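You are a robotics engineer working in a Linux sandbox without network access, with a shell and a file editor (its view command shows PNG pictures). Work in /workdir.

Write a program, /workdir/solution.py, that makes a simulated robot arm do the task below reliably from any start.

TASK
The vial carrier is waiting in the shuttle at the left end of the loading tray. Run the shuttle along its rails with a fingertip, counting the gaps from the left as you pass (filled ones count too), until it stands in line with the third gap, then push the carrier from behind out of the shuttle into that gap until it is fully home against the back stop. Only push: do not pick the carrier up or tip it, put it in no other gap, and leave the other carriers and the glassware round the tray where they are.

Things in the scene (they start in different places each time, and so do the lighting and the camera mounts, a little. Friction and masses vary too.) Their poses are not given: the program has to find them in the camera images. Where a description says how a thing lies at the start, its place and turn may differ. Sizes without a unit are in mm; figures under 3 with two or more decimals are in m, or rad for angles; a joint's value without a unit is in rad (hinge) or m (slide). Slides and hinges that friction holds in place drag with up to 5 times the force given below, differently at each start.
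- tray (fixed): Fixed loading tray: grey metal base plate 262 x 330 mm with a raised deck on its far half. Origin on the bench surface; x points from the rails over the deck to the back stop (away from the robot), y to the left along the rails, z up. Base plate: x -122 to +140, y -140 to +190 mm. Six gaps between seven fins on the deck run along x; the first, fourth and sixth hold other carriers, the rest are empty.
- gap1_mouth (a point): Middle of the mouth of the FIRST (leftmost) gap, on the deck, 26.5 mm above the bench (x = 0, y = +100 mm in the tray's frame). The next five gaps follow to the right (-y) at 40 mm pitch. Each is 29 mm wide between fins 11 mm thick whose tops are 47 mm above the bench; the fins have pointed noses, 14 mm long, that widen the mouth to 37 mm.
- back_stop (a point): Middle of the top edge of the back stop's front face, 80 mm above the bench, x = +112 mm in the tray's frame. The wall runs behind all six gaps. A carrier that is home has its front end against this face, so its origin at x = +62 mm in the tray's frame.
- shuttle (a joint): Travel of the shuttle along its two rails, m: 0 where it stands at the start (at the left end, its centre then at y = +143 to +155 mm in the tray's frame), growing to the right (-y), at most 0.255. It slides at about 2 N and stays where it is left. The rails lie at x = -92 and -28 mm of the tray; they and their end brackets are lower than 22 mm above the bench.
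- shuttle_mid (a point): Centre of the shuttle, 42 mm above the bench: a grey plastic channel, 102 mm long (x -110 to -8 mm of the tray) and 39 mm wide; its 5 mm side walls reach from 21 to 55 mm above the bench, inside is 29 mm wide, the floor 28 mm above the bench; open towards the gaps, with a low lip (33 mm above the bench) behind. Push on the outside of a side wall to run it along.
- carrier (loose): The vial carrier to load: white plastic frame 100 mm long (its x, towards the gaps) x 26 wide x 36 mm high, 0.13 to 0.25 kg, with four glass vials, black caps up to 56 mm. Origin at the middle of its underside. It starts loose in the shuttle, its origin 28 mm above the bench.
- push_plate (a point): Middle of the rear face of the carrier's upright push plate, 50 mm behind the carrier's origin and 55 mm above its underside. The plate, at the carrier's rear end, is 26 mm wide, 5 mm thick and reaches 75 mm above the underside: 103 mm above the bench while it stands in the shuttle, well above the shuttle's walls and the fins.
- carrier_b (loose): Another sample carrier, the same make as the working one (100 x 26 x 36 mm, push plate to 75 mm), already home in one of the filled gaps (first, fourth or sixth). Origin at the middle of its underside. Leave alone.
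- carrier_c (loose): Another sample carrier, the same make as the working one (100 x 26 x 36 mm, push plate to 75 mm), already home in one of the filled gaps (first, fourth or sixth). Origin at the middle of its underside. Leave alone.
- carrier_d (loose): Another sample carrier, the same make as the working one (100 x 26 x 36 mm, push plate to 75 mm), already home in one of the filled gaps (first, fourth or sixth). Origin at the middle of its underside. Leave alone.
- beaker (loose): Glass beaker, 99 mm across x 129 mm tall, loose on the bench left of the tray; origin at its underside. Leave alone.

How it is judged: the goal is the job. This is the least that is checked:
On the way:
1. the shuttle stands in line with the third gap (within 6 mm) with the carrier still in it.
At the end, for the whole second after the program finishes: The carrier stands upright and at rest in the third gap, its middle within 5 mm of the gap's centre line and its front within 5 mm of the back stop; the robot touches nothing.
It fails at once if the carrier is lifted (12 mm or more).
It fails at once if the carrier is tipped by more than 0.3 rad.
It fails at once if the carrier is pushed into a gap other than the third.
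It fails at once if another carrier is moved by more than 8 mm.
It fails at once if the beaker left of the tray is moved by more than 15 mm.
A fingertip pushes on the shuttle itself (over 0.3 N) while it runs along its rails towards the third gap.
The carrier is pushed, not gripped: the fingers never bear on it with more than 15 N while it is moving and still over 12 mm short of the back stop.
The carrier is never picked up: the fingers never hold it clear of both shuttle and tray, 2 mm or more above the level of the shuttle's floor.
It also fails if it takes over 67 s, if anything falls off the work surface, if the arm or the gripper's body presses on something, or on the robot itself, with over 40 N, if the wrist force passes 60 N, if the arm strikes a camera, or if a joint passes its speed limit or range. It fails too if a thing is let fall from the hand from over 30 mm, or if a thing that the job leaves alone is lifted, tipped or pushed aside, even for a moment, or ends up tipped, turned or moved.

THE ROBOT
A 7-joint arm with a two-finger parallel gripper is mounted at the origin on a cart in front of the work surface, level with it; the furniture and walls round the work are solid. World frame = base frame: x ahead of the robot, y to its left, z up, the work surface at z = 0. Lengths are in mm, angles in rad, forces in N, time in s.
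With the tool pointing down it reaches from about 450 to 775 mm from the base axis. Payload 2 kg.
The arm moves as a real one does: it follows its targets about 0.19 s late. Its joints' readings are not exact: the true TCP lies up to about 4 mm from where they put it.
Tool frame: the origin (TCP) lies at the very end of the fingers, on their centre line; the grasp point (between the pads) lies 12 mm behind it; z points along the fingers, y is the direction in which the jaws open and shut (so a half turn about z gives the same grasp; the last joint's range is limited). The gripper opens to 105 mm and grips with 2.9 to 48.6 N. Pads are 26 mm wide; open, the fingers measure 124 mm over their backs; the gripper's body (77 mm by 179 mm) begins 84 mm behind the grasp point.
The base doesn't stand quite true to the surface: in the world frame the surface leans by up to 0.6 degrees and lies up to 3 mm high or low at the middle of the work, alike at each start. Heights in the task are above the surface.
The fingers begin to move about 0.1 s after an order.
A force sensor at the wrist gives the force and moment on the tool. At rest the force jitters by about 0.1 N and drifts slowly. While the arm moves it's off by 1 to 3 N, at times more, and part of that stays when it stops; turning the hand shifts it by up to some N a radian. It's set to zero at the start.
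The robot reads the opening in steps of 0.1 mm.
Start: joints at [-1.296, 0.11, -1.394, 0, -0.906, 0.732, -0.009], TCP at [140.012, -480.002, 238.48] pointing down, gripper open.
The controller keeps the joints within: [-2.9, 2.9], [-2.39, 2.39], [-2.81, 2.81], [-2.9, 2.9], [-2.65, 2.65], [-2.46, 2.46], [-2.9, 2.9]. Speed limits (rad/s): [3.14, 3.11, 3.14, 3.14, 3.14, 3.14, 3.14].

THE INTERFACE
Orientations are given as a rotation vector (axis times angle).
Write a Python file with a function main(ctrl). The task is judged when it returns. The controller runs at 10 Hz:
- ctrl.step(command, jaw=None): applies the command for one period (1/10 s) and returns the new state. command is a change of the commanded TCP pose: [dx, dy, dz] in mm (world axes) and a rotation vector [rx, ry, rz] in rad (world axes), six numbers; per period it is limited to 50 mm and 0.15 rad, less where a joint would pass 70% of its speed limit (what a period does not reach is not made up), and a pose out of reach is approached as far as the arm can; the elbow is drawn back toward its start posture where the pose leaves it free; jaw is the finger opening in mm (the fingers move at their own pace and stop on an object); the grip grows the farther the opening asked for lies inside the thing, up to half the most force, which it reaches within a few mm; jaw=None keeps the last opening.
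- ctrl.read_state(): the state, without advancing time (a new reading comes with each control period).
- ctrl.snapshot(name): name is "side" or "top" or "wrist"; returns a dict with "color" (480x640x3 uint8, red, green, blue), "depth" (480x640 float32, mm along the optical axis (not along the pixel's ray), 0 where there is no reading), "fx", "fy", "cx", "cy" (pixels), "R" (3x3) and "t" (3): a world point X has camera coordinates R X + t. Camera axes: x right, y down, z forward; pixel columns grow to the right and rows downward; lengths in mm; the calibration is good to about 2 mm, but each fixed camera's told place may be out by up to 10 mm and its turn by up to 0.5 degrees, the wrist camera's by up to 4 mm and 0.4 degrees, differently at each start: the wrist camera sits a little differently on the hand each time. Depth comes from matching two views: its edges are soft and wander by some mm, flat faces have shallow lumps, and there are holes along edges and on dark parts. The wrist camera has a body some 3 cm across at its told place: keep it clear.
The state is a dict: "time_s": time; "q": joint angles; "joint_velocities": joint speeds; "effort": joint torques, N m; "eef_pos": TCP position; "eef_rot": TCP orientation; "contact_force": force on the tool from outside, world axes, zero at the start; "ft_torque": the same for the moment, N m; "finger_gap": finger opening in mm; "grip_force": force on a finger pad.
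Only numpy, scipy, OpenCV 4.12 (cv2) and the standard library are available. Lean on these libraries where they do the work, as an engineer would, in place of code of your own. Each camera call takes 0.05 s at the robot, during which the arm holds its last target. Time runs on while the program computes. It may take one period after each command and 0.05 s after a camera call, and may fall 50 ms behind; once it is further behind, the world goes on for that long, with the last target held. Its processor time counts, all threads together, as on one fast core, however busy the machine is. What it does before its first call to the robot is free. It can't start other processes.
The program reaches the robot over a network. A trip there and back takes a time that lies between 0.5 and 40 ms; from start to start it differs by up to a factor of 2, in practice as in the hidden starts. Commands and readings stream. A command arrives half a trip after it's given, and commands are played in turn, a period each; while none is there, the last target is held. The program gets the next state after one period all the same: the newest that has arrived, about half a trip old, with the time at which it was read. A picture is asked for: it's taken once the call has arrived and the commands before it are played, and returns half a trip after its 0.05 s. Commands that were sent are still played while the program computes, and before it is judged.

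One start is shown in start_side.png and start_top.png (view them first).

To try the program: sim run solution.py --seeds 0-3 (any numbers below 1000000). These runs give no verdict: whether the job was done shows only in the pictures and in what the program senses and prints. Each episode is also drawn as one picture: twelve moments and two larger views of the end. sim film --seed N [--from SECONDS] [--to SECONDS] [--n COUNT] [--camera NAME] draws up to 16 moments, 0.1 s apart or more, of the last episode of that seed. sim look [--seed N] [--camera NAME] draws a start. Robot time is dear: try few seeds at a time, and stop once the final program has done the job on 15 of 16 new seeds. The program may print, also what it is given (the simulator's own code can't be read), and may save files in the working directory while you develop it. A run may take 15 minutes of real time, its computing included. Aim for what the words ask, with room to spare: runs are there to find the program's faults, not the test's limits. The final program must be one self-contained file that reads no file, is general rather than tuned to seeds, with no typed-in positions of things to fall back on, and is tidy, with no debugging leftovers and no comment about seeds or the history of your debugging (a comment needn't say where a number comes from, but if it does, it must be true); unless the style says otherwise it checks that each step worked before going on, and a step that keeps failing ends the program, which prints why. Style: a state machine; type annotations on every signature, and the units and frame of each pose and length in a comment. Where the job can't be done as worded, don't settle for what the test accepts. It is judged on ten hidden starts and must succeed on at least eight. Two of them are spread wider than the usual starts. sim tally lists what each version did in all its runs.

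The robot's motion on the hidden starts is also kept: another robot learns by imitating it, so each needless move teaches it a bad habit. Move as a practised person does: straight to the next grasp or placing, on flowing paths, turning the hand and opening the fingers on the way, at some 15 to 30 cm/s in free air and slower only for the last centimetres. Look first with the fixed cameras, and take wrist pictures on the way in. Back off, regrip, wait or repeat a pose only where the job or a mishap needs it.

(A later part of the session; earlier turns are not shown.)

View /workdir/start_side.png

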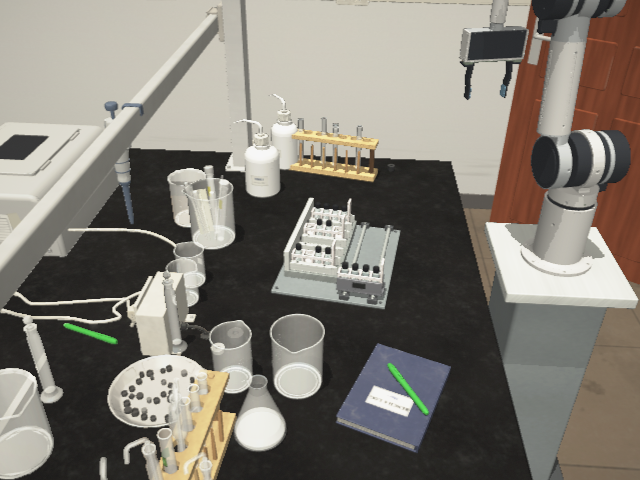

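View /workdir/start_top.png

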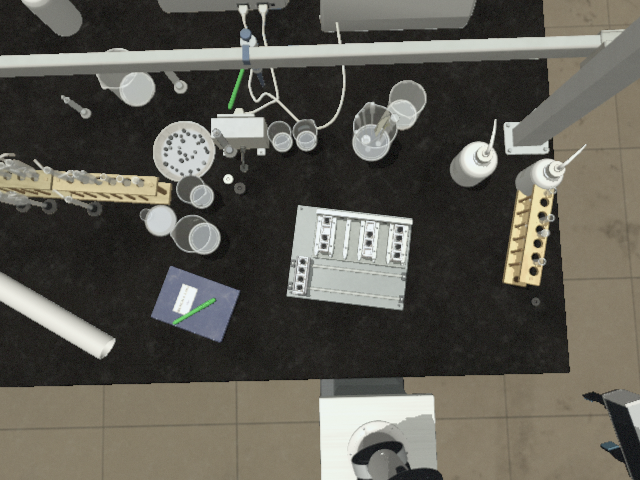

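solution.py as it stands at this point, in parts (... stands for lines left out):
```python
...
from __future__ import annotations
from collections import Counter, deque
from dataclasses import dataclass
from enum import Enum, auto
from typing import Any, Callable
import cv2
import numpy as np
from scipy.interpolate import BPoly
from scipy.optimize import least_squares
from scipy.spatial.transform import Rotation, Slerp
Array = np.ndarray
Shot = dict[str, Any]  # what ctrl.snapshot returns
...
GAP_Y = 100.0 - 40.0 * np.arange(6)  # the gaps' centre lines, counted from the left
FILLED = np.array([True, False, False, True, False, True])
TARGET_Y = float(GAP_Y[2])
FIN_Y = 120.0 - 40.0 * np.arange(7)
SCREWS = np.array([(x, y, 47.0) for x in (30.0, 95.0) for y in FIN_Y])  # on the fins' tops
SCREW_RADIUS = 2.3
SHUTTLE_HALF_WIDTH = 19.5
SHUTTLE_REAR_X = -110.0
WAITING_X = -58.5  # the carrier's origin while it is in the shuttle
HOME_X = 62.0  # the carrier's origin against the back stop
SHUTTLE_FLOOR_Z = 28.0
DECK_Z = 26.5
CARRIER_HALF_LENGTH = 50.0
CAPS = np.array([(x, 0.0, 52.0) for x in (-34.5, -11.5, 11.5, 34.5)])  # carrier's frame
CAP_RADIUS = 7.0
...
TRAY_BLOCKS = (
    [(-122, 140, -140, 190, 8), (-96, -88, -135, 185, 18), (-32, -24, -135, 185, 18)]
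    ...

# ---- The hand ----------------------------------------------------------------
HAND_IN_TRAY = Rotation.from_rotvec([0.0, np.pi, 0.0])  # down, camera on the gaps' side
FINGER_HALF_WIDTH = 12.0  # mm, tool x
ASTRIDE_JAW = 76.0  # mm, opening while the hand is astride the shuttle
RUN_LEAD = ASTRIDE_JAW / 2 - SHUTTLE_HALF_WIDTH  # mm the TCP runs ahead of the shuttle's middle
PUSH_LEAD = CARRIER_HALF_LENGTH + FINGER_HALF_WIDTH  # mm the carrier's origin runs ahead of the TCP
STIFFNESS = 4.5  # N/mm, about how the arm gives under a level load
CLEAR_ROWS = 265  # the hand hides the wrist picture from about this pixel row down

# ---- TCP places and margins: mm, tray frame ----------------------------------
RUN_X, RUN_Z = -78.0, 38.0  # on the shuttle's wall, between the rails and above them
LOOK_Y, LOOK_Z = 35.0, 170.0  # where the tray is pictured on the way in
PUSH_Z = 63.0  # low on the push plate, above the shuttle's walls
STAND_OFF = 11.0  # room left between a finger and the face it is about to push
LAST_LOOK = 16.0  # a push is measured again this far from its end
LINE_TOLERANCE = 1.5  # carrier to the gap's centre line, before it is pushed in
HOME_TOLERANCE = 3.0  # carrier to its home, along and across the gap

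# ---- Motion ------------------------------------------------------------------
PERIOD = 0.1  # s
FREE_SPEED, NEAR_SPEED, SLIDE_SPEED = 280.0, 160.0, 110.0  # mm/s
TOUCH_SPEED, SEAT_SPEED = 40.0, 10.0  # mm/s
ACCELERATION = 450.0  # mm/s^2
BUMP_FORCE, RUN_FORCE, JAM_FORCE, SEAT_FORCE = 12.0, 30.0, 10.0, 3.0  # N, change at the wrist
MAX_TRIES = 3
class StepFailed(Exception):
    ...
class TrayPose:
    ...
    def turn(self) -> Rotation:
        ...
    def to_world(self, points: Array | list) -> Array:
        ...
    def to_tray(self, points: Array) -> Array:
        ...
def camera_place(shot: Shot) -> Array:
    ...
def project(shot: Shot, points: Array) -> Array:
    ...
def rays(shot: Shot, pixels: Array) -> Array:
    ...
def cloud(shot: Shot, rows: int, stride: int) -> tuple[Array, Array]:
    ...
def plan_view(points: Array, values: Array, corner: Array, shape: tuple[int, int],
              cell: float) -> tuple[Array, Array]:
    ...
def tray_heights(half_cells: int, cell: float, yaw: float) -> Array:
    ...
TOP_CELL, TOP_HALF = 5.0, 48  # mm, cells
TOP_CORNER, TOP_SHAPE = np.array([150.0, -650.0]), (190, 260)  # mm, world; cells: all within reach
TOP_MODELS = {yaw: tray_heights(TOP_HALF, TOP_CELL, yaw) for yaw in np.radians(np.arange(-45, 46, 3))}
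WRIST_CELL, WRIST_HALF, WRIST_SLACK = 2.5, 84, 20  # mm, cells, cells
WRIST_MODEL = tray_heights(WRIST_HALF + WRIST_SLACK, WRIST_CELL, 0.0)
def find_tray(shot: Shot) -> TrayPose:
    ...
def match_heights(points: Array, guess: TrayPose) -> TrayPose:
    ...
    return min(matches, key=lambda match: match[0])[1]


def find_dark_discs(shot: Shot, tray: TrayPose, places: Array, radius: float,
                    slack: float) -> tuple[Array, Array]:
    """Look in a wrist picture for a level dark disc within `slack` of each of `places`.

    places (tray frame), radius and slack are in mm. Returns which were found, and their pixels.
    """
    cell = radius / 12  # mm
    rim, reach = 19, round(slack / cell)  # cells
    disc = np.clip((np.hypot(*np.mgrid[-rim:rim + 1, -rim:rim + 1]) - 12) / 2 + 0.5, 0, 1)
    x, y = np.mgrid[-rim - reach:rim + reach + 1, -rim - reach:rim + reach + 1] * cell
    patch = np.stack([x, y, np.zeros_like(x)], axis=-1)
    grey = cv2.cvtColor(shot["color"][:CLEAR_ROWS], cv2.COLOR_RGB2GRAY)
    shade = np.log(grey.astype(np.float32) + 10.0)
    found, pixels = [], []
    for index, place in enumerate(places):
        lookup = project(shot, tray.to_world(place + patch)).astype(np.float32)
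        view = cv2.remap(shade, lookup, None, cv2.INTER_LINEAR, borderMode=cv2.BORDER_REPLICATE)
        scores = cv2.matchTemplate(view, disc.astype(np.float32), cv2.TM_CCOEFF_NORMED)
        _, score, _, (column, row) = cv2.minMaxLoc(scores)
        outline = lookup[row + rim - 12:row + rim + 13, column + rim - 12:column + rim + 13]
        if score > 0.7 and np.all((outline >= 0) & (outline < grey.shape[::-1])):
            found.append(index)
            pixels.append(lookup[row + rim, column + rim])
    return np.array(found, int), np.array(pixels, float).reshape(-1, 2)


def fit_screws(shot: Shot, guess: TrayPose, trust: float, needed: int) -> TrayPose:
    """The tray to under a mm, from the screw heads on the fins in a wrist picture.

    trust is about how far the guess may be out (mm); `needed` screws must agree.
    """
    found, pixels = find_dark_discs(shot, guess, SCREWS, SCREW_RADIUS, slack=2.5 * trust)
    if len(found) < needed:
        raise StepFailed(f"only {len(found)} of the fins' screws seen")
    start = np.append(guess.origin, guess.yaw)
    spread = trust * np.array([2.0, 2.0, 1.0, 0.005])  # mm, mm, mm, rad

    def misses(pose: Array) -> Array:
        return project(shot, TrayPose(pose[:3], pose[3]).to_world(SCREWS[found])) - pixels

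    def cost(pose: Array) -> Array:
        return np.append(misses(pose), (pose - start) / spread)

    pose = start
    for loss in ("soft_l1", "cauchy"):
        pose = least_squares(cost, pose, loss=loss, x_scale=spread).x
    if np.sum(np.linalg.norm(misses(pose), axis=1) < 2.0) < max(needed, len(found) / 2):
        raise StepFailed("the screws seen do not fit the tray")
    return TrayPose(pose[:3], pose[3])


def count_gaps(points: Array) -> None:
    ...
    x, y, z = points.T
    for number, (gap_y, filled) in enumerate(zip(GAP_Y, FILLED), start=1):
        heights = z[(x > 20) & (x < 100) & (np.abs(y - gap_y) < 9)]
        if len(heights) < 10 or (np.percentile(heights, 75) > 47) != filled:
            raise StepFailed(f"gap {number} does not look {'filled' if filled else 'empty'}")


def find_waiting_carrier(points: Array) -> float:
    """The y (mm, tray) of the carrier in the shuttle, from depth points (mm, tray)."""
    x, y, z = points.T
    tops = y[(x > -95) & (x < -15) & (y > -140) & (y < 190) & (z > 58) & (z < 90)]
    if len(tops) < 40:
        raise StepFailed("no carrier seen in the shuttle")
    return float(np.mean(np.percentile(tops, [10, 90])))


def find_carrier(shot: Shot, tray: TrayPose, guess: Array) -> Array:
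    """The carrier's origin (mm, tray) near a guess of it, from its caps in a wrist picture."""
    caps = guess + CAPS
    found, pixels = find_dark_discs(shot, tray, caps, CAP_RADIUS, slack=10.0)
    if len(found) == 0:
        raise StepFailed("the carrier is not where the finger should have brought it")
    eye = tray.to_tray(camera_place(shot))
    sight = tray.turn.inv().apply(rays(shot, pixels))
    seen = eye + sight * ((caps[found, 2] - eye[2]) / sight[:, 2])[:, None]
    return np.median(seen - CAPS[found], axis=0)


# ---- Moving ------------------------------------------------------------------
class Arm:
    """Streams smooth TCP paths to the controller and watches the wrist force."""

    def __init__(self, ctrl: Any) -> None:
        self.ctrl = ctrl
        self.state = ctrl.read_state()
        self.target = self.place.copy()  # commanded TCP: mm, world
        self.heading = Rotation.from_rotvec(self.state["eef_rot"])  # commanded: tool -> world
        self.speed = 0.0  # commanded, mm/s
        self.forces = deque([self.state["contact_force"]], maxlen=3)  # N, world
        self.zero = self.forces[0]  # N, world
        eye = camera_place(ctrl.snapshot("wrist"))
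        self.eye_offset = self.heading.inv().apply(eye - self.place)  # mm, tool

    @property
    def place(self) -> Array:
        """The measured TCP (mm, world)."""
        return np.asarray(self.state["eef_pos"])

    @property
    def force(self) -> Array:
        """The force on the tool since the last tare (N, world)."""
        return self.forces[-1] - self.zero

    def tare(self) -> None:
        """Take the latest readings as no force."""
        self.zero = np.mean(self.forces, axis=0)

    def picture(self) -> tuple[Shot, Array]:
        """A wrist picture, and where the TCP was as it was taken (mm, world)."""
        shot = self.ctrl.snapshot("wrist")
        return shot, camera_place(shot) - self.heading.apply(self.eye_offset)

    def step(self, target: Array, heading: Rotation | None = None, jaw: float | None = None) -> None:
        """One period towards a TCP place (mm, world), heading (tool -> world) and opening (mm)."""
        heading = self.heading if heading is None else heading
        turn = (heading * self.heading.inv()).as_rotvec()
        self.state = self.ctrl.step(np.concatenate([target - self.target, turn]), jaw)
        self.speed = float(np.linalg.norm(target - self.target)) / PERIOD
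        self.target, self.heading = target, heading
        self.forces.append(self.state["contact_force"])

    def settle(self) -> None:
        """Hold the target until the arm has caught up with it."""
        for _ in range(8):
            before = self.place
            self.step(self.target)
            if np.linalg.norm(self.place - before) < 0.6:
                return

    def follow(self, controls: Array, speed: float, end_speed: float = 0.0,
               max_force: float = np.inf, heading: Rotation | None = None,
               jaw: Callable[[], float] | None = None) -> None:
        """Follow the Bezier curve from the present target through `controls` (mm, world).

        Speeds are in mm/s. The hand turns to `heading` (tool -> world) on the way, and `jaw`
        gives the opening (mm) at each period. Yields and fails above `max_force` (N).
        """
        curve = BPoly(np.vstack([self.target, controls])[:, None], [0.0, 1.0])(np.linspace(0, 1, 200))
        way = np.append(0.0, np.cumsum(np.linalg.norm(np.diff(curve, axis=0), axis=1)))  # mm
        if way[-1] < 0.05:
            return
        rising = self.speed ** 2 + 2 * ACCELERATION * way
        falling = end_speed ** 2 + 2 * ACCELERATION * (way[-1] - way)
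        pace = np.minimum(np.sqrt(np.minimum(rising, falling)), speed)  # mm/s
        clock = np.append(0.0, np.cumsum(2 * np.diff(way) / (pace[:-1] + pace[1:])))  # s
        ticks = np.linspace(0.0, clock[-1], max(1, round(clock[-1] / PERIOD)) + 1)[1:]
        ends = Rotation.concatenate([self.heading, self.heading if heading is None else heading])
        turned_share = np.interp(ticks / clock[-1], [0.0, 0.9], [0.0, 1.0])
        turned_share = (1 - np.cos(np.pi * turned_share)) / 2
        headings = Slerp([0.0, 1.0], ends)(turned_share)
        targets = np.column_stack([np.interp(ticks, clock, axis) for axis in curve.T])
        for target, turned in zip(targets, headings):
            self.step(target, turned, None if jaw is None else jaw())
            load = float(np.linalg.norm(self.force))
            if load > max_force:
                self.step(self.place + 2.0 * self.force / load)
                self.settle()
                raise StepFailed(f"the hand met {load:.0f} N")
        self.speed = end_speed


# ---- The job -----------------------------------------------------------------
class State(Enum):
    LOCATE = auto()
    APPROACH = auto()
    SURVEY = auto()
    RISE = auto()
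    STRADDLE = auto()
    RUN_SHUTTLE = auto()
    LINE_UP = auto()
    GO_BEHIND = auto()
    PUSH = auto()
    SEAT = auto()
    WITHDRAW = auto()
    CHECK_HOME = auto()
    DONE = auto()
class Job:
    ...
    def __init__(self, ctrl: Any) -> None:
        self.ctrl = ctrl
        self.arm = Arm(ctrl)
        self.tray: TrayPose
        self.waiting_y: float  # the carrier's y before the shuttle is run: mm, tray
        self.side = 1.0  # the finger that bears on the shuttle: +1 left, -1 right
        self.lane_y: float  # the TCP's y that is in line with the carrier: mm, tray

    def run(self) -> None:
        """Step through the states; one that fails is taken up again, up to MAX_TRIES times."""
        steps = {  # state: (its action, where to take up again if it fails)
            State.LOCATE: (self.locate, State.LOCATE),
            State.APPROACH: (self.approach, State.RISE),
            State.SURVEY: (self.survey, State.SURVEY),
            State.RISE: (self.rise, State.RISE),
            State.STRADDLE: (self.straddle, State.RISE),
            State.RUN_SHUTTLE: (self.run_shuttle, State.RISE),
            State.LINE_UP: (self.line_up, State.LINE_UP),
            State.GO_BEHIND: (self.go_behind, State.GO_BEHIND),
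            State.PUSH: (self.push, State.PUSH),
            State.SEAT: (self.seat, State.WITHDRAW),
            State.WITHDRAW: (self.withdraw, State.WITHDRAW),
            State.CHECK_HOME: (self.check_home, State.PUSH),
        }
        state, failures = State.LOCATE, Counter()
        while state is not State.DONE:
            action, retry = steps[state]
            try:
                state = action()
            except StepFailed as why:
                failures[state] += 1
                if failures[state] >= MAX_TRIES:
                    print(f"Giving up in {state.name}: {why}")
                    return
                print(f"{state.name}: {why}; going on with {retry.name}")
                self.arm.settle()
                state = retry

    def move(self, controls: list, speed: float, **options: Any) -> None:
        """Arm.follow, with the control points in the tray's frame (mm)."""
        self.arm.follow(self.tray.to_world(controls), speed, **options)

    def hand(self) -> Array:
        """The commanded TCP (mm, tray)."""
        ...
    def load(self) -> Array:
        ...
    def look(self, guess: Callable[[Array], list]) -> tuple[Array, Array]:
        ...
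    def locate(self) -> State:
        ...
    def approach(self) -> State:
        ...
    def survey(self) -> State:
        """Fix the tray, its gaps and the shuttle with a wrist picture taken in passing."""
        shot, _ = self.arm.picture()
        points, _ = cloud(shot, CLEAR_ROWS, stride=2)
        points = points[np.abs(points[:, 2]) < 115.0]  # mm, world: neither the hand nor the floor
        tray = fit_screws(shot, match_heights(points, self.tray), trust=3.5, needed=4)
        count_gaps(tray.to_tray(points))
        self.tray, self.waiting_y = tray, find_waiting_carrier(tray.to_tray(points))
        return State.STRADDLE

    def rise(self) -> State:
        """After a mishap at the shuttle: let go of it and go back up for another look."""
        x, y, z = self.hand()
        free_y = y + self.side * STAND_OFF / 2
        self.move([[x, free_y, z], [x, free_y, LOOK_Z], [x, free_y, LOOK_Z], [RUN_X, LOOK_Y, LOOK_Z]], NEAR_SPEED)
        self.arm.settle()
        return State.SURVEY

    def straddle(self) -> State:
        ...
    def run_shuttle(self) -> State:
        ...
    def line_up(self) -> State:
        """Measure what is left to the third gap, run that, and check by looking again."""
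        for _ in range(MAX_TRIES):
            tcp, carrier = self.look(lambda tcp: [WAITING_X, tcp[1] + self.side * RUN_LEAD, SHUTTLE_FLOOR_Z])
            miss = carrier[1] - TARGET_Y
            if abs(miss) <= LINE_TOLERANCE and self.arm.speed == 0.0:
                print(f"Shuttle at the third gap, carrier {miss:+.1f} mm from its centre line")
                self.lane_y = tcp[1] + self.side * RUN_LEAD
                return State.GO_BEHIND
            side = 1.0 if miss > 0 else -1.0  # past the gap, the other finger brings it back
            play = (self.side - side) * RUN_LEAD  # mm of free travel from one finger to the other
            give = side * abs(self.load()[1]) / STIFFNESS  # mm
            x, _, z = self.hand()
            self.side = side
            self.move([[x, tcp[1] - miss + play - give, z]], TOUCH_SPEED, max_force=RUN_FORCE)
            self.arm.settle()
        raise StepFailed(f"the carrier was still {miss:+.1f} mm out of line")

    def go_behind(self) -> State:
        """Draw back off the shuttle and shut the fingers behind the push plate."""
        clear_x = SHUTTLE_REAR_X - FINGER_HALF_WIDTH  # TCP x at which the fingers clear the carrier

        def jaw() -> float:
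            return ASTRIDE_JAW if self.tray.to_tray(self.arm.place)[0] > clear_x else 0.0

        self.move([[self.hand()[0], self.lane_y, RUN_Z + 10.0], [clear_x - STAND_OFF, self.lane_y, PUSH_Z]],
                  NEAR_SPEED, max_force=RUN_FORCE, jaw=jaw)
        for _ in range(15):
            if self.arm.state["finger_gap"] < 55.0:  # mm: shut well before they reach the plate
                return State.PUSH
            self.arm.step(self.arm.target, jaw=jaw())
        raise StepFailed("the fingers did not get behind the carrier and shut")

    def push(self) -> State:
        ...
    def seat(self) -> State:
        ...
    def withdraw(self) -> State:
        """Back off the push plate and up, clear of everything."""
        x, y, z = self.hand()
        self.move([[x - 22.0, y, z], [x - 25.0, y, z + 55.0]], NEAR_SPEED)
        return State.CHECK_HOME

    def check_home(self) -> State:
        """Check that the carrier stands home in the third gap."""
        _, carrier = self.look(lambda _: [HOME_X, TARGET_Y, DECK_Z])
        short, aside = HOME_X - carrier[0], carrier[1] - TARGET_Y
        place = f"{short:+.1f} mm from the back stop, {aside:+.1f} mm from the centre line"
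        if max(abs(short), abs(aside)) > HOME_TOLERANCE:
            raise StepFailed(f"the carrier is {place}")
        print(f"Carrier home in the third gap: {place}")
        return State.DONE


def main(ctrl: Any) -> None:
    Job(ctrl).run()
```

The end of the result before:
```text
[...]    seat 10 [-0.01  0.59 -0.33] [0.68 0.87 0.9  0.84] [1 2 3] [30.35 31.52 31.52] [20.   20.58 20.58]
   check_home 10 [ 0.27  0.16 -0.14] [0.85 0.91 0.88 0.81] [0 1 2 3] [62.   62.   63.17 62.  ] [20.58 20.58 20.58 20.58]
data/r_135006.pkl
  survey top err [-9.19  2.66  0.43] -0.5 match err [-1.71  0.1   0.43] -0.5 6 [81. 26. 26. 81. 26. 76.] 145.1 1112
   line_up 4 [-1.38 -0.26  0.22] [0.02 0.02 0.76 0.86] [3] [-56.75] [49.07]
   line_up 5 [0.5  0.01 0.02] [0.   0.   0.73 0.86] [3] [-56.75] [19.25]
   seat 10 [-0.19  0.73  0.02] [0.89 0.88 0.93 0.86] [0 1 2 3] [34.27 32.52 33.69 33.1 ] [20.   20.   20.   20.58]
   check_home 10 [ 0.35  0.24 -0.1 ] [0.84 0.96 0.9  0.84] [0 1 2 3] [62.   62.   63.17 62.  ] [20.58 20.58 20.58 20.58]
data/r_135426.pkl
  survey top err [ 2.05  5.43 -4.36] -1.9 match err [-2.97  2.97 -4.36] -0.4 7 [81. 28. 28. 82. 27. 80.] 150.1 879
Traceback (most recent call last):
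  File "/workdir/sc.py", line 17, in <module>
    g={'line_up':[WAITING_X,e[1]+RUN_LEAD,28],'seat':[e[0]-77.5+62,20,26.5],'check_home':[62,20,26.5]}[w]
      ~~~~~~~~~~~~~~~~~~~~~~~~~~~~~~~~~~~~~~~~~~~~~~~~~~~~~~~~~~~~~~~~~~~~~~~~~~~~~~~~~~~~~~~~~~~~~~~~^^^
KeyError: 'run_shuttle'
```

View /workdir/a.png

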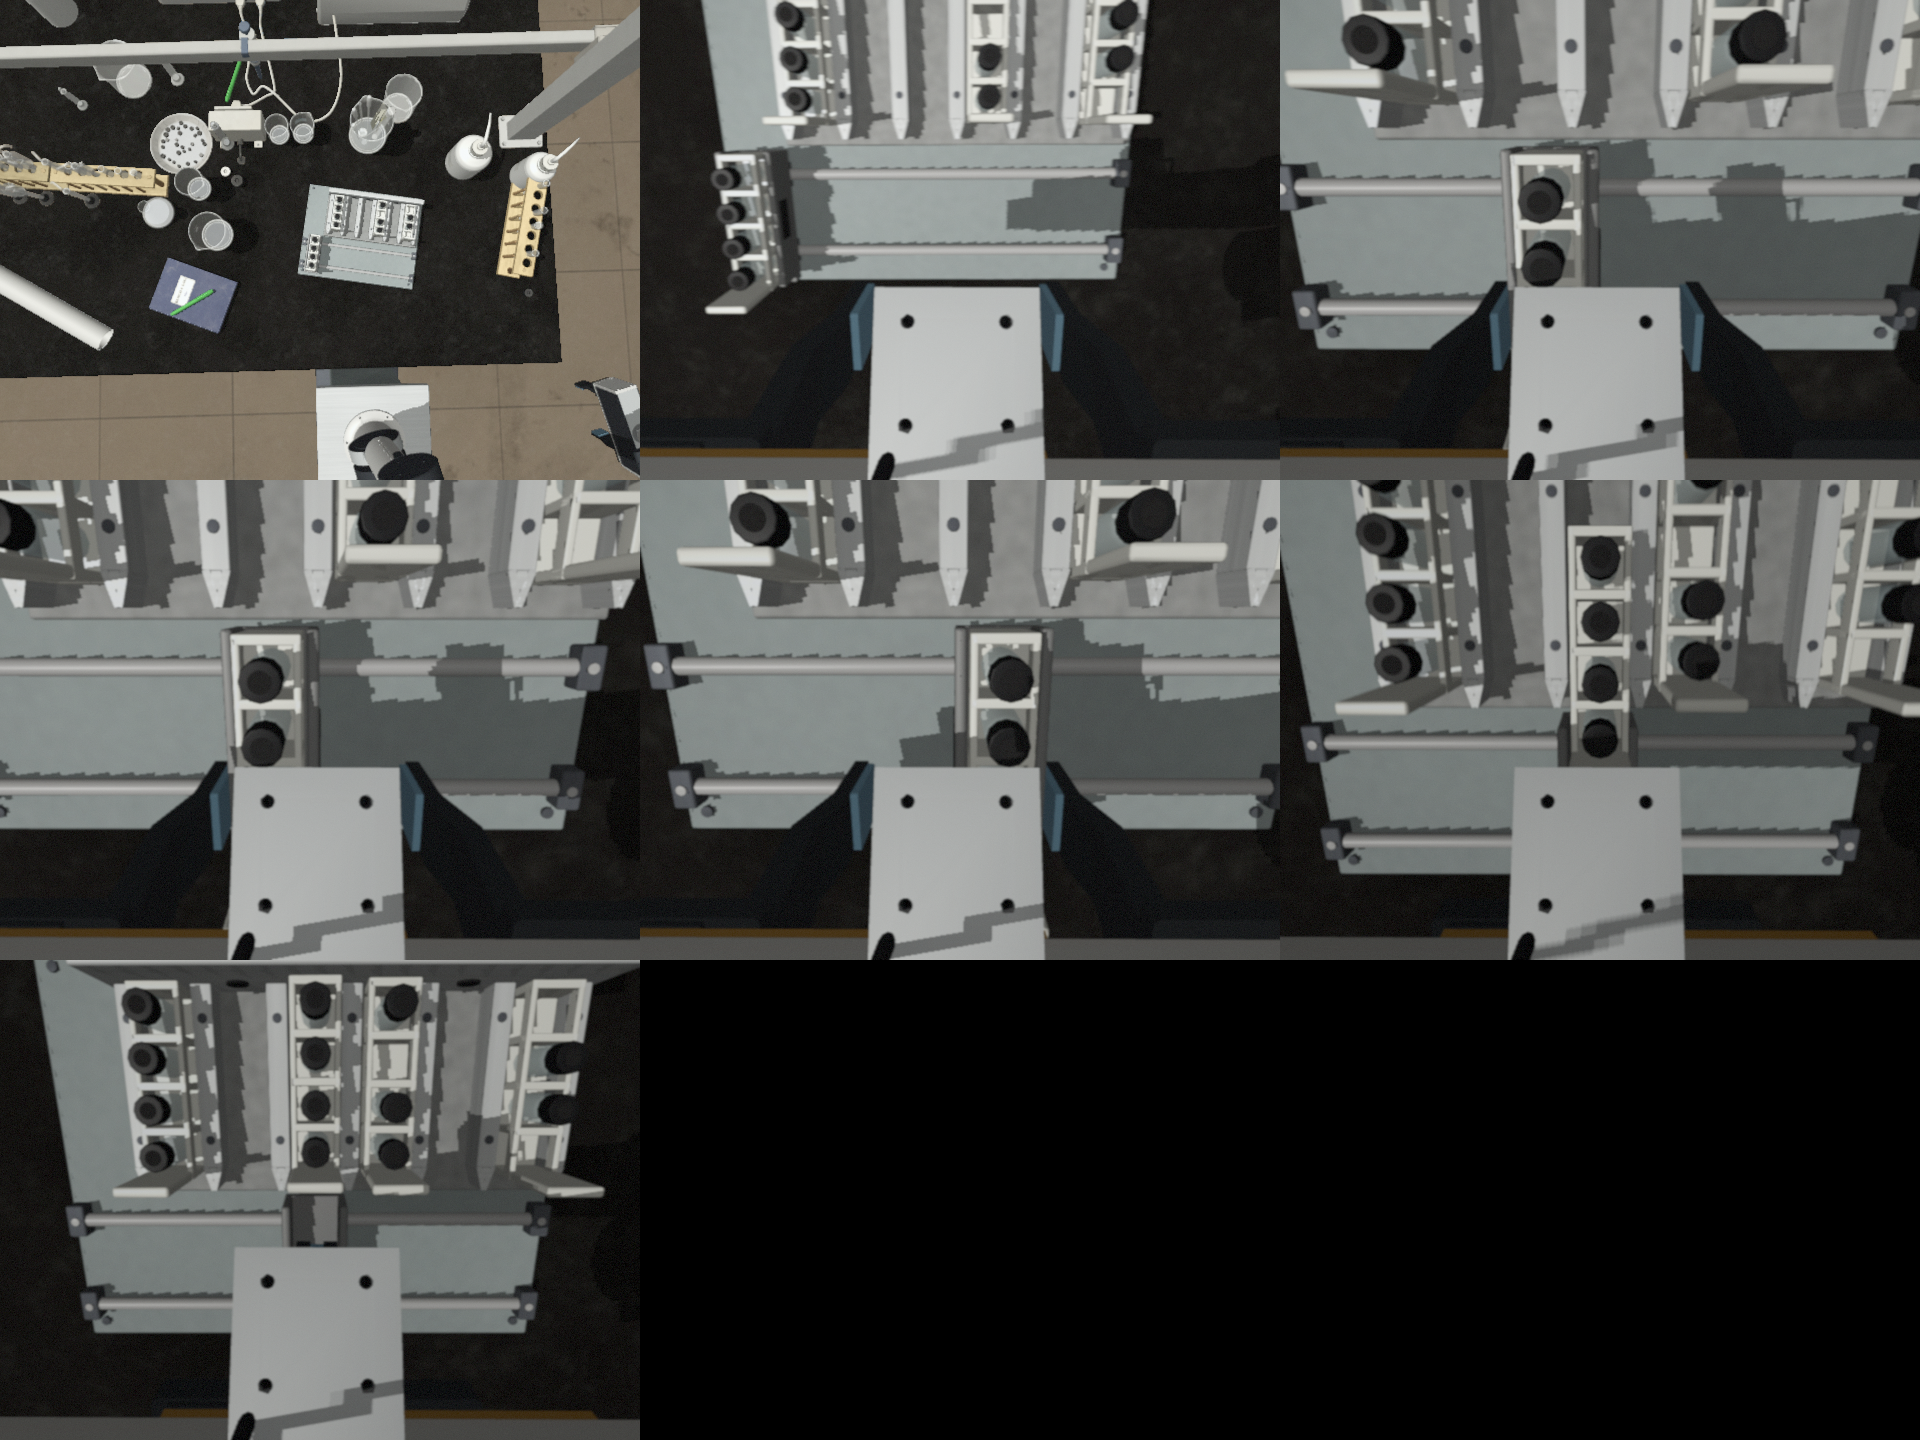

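```bash
cd /workdir; rm data/r_135426.pkl; cat > sv.py <<'E'
import pickle,glob
from solution import *
np.set_printoptions(precision=1,suppress=True,linewidth=200)
ims=[]
for f in sorted(glob.glob('data/r_*')):
    d=pickle.load(open(f,'rb'))
    w,n,c,k,tr=d['shots'][2]; P,_=cloud(c,CLEAR_ROWS,2);P=P[abs(P[:,2])<115]; t2=fit_screws(c,match_heights(P,TrayPose(*tr)),3.5,4); x,y,z=t2.to_tray(P).T
    b=(x>-95)&(x<-15)&(y>-140)&(y<190)
    tops=y[b&(z>58)&(z<90)]; wall=y[b&(z>28)&(z<50)]
    L=[(t2.to_tray(s['eef_pos'])[1],s['grip_force']) for w,_,_,s,_ in d['log'] if w=='run_shuttle']
    i=[g>.3 for _,g in L].index(True)
    w,n,c2,k,tr=d['shots'][4]; t3=fit_screws(c2,TrayPose(*tr),2.5,2); e=t3.to_tray(camera_place(c2)); q=find_carrier(c2,t3,np.array([WAITING_X,20,28])); tcp=t3.to_tray(d['log'][k-1][3]['eef_pos'])
    he=tcp[1]+RUN_LEAD-q[1]
    print(f,np.percentile(tops,[10,50,90]),'wall',np.percentile(wall,[25,50])+19.5,len(wall),'start',round(L[0][0],1),'contact',np.array([L[i-1][0],L[i][0]])+RUN_LEAD,'handeye',round(he,1))
    ims.append(np.hstack([d['shots'][2][2]['color'][:300,:,::-1],c2['color'][:300,:,::-1],d['shots'][-1][2]['color'][:300,:,::-1]]))
cv2.imwrite('a.png',np.vstack(ims))
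E
python3 sv.py
```

View /workdir/a.png

```text
data/r_125849.pkl [135.7 142.9 154.5] wall [147.1 147.9] 432 start 137.2 contact [152.  147.2] handeye 2.1
data/r_132123.pkl [135.6 142.9 154. ] wall [147.2 147.8] 445 start 136.9 contact [151.9 146.9] handeye 2.7
data/r_133084.pkl [137.2 144.7 155.1] wall [148.4 149.1] 466 start 138.3 contact [147.9 142.6] handeye -1.8
data/r_135006.pkl [135.9 143.5 154.3] wall [147.5 148.1] 457 start 137.2 contact [152.3 147.3] handeye 1.5
data/r_141186.pkl [139.6 146.9 158.4] wall [150.7 151.3] 446 start 141.1 contact [155.7 150.9] handeye 2.2
```

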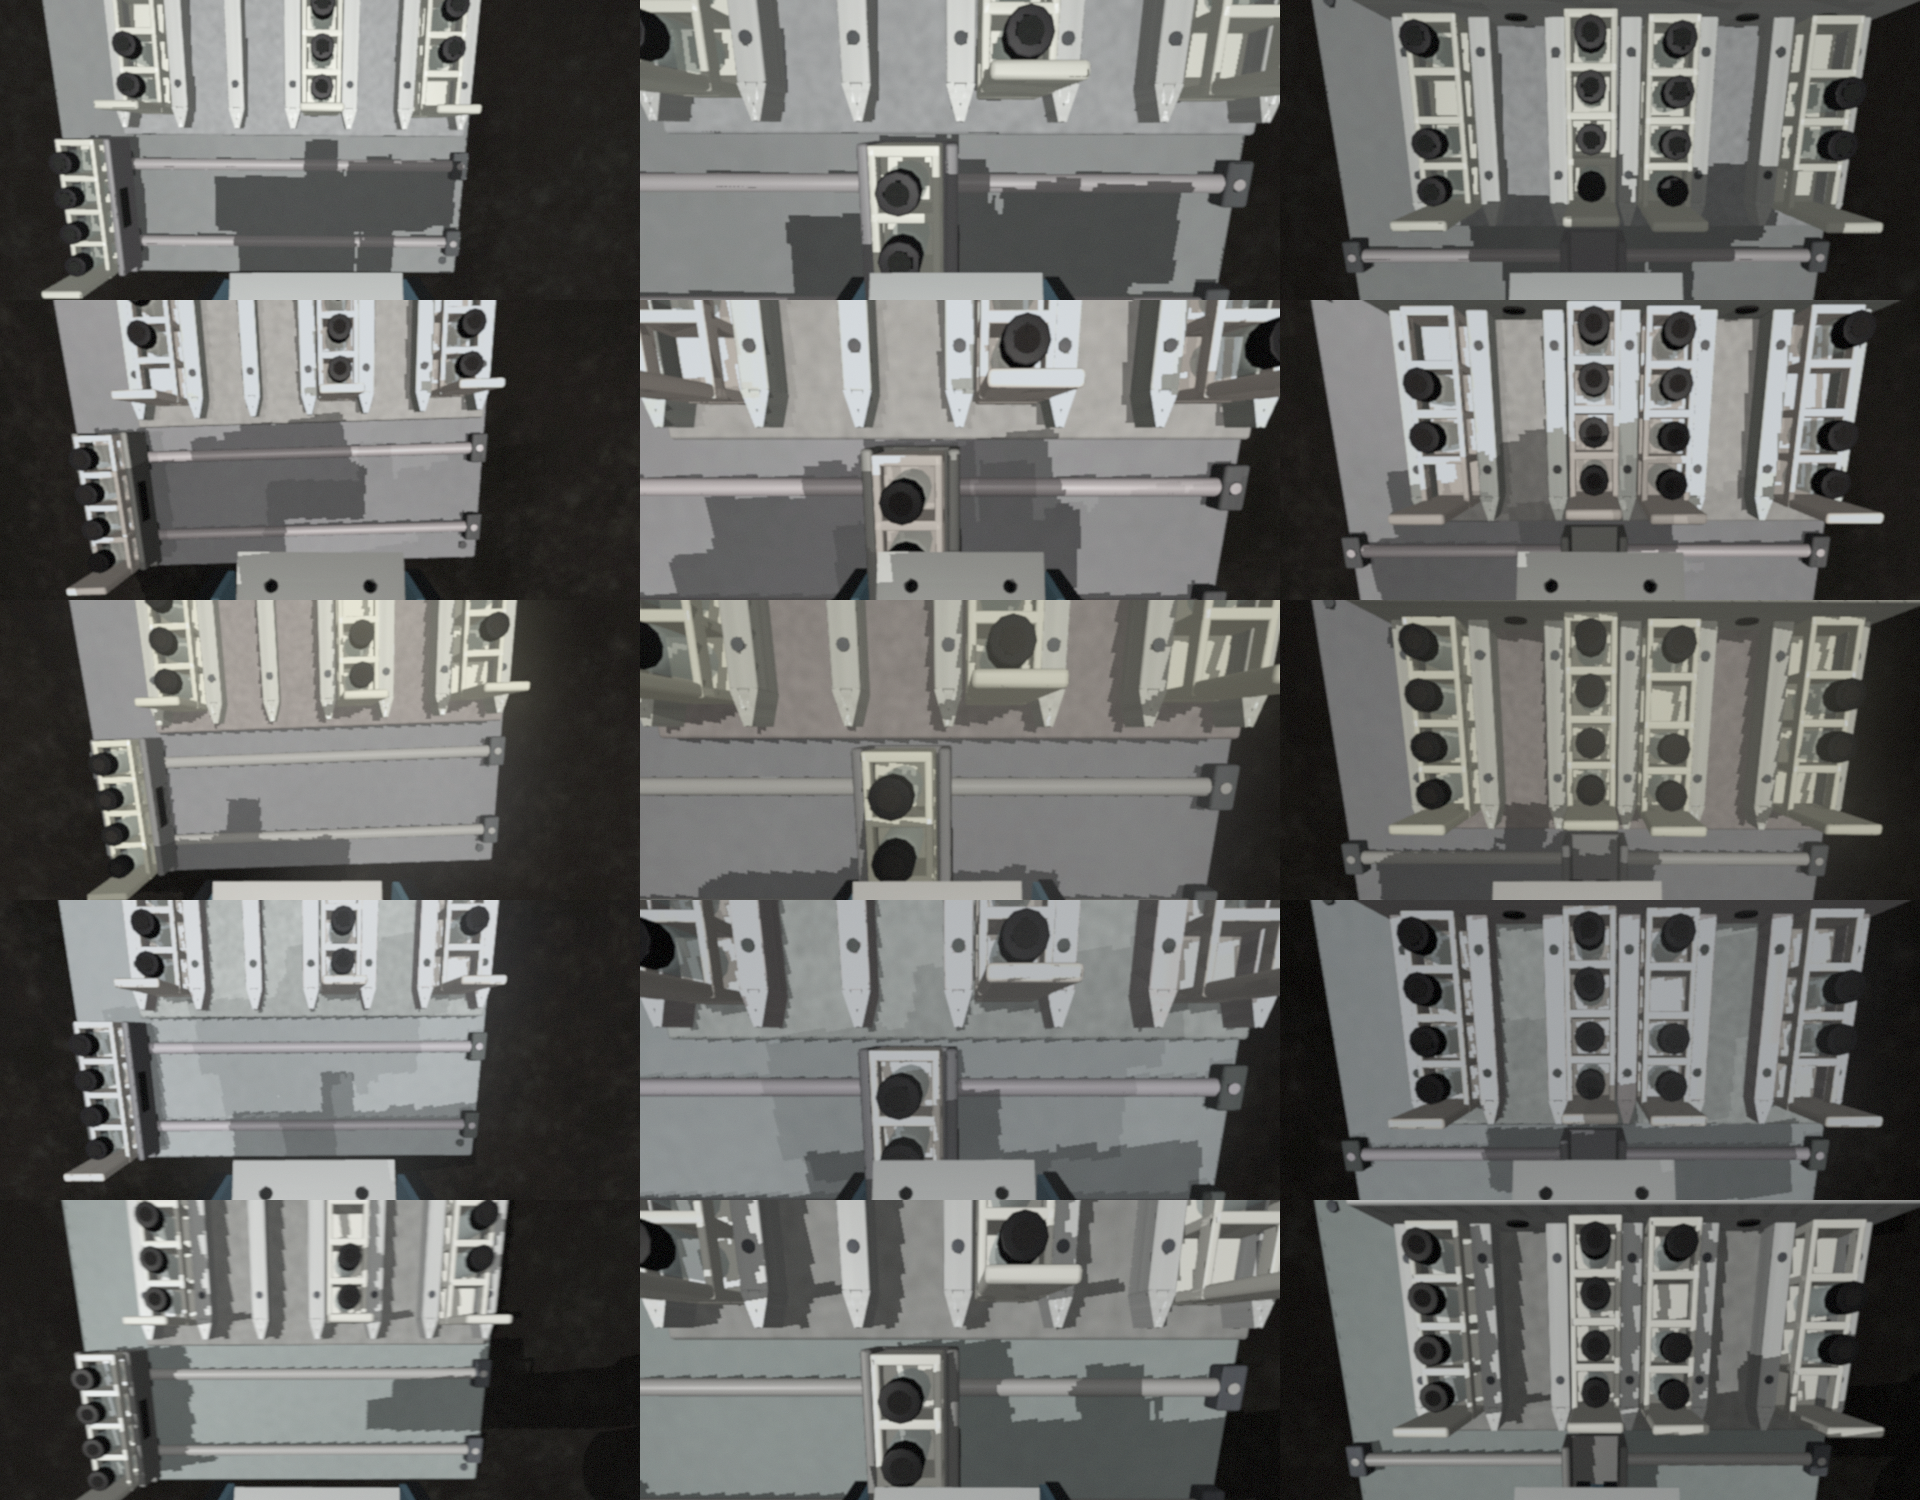

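```bash
cd /workdir; cat > edit2.py <<'E'
s=open('solution.py').read()
def rep(a,b):
    global s
    assert s.count(a)==1,a
    s=s.replace(a,b)
rep("STIFFNESS = 4.5  # N/mm, about how the arm gives under a level load\n","")
rep("            give = side * abs(self.load()[1]) / STIFFNESS  # mm\n","")
rep(" + play - give, z]]"," + play, z]]")
rep("CLEAR_ROWS = 265  # the hand hides the wrist picture from about this pixel row down","CLEAR_ROWS = 250  # the hand may hide the wrist picture from this pixel row down")
rep("35.0, 170.0","48.0, 170.0")
rep("LINE_TOLERANCE = 1.5","LINE_TOLERANCE = 2.0")
rep("STAND_OFF = 11.0","STAND_OFF = 12.0")
rep('''                    slack: float) -> tuple''','''                    slack: float, likeness: float) -> tuple''')
rep('''    places (tray frame), radius and slack are in mm. Returns which were found, and their pixels.
''','''    places (tray frame), radius and slack are in mm; likeness is the least correlation accepted.
    Returns which were found, and their pixels.
''')
rep("score > 0.7 and","score > likeness and")
rep("slack=2.5 * trust)","slack=2.5 * trust, likeness=0.7)")
rep('''slack=10.0)
    if len(found) == 0:''','''slack=10.0, likeness=0.58)
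    if len(CAPS) - 1 not in found:  # without the front cap, the row could be matched one cap out''')
i=s.index("def find_waiting_carrier");j=s.index("def find_carrier")
s=s[:i]+'''def find_shuttle(points: Array) -> float:
    """The y (mm, tray) of the loaded shuttle, from depth points (mm, tray) on its right wall."""
    x, y, z = points.T
    over_rails = (x > -95) & (x < -15) & (y > -140) & (y < 190)
    on_carrier = y[over_rails & (z > 58) & (z < 90)]
    if len(on_carrier) < 40:
        raise StepFailed("no carrier seen in the shuttle")
    on_wall = y[over_rails & (z > 28) & (z < 50) & (y < np.median(on_carrier))]
    if len(on_wall) < 20:
        raise StepFailed("the shuttle's wall is not seen")
    return float(np.median(on_wall)) + SHUTTLE_HALF_WIDTH


'''+s[j:]
s=s.replace("find_waiting_carrier","find_shuttle").replace("waiting_y","shuttle_y")
rep("# the carrier's y before the shuttle is run","# the shuttle's middle before it is run")
rep('''        self.lane_y: float  # the TCP's y that is in line with the carrier: mm, tray
''','''        self.lane_y: float  # the TCP's y that is in line with the carrier: mm, tray
        self.pushed_to: Array  # the commanded TCP as the last push ended: mm, tray
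''')
rep('''            return ASTRIDE_JAW if self.tray.to_tray(self.arm.place)[0] > clear_x else 0.0
''','''            """Shut as the target clears the carrier: the fingers take longer to close than the arm lags."""
            following = np.linalg.norm(self.arm.place - self.arm.target) < 35.0  # mm
            return 0.0 if following and self.hand()[0] < clear_x else ASTRIDE_JAW
''')
rep('''            if self.arm.state["finger_gap"] < 55.0:  # mm: shut well before they reach the plate
''','''            shutting = self.arm.state["finger_gap"] < 55.0  # mm: shut well before they reach the plate
            if shutting and self.tray.to_tray(self.arm.place)[0] < clear_x:
''')
rep('''        x, y, z = self.hand()
        self.move([[x - 22.0, y, z], [x - 25.0, y, z + 55.0]], NEAR_SPEED)
        return State.CHECK_HOME
''','''        self.pushed_to = self.hand()
        self.move(self.pushed_to + [[-20.0, 0.0, 0.0], [-18.0, 0.0, 70.0]], NEAR_SPEED)
        return State.CHECK_HOME
''')
rep('''        return State.DONE

''','''        return State.DONE

    def come_back(self) -> State:
        """The carrier was not seen home: go down behind its push plate again."""
        self.arm.tare()
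        self.move(self.pushed_to + [[-25.0, 0.0, -10.0], [-6.0, 0.0, 0.0]], SLIDE_SPEED, max_force=BUMP_FORCE)
        return State.SEAT

''')
rep("[-25.0, 0.0, -10.0]","[-25.0, 0.0, 0.0]")
rep("    DONE = auto()","    COME_BACK = auto()\n    DONE = auto()")
rep("(self.check_home, State.PUSH),\n","(self.check_home, State.COME_BACK),\n            State.COME_BACK: (self.come_back, State.COME_BACK),\n")
rep("def move(self, controls: list,","def move(self, controls: Array | list,")
open('solution.py','w').write(s)
E
python3 edit2.py; rm data/r_*; cat solution.py wrap_tail.py > dev.py; sim run dev.py --seeds 10-15 | grep -v drawn
sed -i 's/find_waiting_carrier/find_shuttle/; s/2.3,8.75)/2.3,8.75,.7)/; s/2.3,6.25)/2.3,6.25,.7)/; s/CAPS,7,10)/CAPS,7,10,.58)/' sc.py; python3 sc.py
```

View /workdir/a.png

```text
seed 10: ran (12.54 s, 0.09 s of it while the program computed)
  peaks (forces smoothed over 0.04 s; joint_speed as a share of its limit): {'wrist_N': 13.07, 'joint_speed': 0.19}
  printed:
    Shuttle at the third gap, carrier +1.3 mm from its centre line
    Carrier home in the third gap: -0.3 mm from the back stop, +1.2 mm from the centre line
    data/r_120081.pkl TrayPose(origin=array([ 524.1445205 , -103.81512777,    0.67604027]), yaw=np.float64(-0.12359908127707504))
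seed 11: ran (12.46 s, 0.08 s of it while the program computed)
  peaks (forces smoothed over 0.04 s; joint_speed as a share of its limit): {'wrist_N': 9.7, 'joint_speed': 0.2}
  printed:
    Shuttle at the third gap, carrier +0.9 mm from its centre line
    Carrier home in the third gap: -0.3 mm from the back stop, +1.2 mm from the centre line
    data/r_118389.pkl TrayPose(origin=array([545.04317494, -78.52585071,   2.45283824]), yaw=np.float64(-0.1732901107385173))
seed 12: ran (12.76 s, 0.08 s of it while the program computed)
  peaks (forces smoothed over 0.04 s; joint_speed as a share of its limit): {'wrist_N': 10.89, 'joint_speed': 0.2}
  printed:
    Shuttle at the third gap, carrier +1.3 mm from its centre line
    Carrier home in the third gap: +0.0 mm from the back stop, +1.2 mm from the centre line
    data/r_107124.pkl TrayPose(origin=array([532.61130626,  34.8056839 ,   5.28505468]), yaw=np.float64(-0.11495867477693548))
seed 13: ran (13.8 s, 0.08 s of it while the program computed)
  peaks (forces smoothed over 0.04 s; joint_speed as a share of its limit): {'wrist_N': 11.29, 'joint_speed': 0.18}
  printed:
    LINE_UP: the carrier was still +2.1 mm out of line; going on with LINE_UP
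    Shuttle at the third gap, carrier +1.9 mm from its centre line
    Carrier home in the third gap: -0.3 mm from the back stop, +1.8 mm from the centre line
    data/r_145379.pkl TrayPose(origin=array([579.03463725,  64.42492067,   5.61343949]), yaw=np.float64(-0.07956458785651928))
seed 14: ran (13.02 s, 0.06 s of it while the program computed)
  peaks (forces smoothed over 0.04 s; joint_speed as a share of its limit): {'wrist_N': 12.74, 'joint_speed': 0.18}
  printed:
    Shuttle at the third gap, carrier +1.1 mm from its centre line
    Carrier home in the third gap: -0.3 mm from the back stop, +1.2 mm from the centre line
    data/r_142871.pkl TrayPose(origin=array([566.32657694,  61.9382209 ,   3.62094394]), yaw=np.float64(0.15917417370161177))
seed 15: ran (14.08 s, 0.06 s of it while the program computed)
  peaks (forces smoothed over 0.04 s; joint_speed as a share of its limit): {'wrist_N': 12.12, 'joint_speed': 0.19}
  printed:
    SURVEY: the screws seen do not fit the tray; going on with SURVEY
    Shuttle at the third gap, carrier +0.2 mm from its centre line
    Carrier home in the third gap: -0.0 mm from the back stop, +1.2 mm from the centre line
    data/r_135332.pkl TrayPose(origin=array([589.85337576, 150.16005538,   6.49582536]), yaw=np.float64(-0.1672499749202368))
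6 run
data/r_107124.pkl
  survey top err [ 2.06  5.13 -5.53] 0.6 match err [-2.89  0.08 -5.53] 0.6 6 [82. 28. 28. 82. 27. 78.] 145.8 993
   line_up 4 [-0.91 -0.23  0.77] [0.5  0.52 0.71 0.84] [3] [-56.75] [49.83]
   line_up 5 [0.26 0.02 0.01] [0.48 0.51 0.71 0.84] [3] [-56.75] [21.41]
   seat 10 [ 0.04  0.44 -0.26] [0.71 0.87 0.92 0.85] [1 2 3] [33.44 34.61 33.44] [21.17 20.58 20.58]
   check_home 11 [ 0.32  0.09 -0.27] [0.85 0.93 0.92 0.85] [0 1 2 3] [62.   62.   63.17 62.  ] [21.17 21.17 21.17 21.17]
data/r_118389.pkl
  survey top err [-9.67 -0.91 -1.02] -2.1 match err [-4.58  1.4  -1.02] -2.1 5 [80. 26. 26. 81. 27. 71.] 152.3 892
   line_up 4 [-1.29  2.21 -0.26] [0.42 0.45 0.68 0.89] [3] [-56.75] [51.77]
   line_up 5 [ 0.35 -0.94  0.53] [0.41 0.45 0.67 0.89] [3] [-56.75] [20.95]
   seat 8 [-1.13  0.73 -0.57] [0.72 0.92 0.95 0.9 ] [1 2 3] [27.56 28.72 28.72] [20.58 21.17 21.17]
   check_home 11 [ 1.24  0.66 -1.13] [0.94 0.96 0.96 0.91] [0 1 2 3] [62.   62.   63.17 62.58] [21.17 21.17 21.17 21.17]
data/r_120081.pkl
  survey top err [-3.59 -2.48 -0.47] -1.9 match err [-3.57  0.02 -0.47] -0.4 6 [80. 27. 27. 81. 27. 81.] 144.8 904
   line_up 4 [-1.04  0.11  0.62] [0.51 0.53 0.71 0.86] [3] [-58.5] [52.92]
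   line_up 5 [ 0.45 -0.05 -0.16] [0.51 0.53 0.71 0.85] [3] [-57.92] [20.85]
   seat 10 [-0.08  0.6  -0.2 ] [0.73 0.88 0.94 0.9 ] [1 2 3] [29.78 30.95 30.95] [21.17 21.17 20.58]
   check_home 12 [ 0.3   0.14 -0.47] [0.96 0.94 0.96 0.91] [0 1 2 3] [62.   62.   63.17 62.58] [21.17 21.17 21.17 21.17]
data/r_135332.pkl
Traceback (most recent call last):
  File "/workdir/sc.py", line 13, in <module>
    P,_=cloud(c,CLEAR_ROWS,2);P=P[abs(P[:,2])<115]; m=match_heights(P,tr); t2=fit_screws(c,m,3.5,4); T=t2.to_tray(P); x,y,z=T.T
                                                                              ~~~~~~~~~~^^^^^^^^^^^
  File "/workdir/solution.py", line 246, in fit_screws
    raise StepFailed("the screws seen do not fit the tray")
solution.StepFailed: the screws seen do not fit the tray
```

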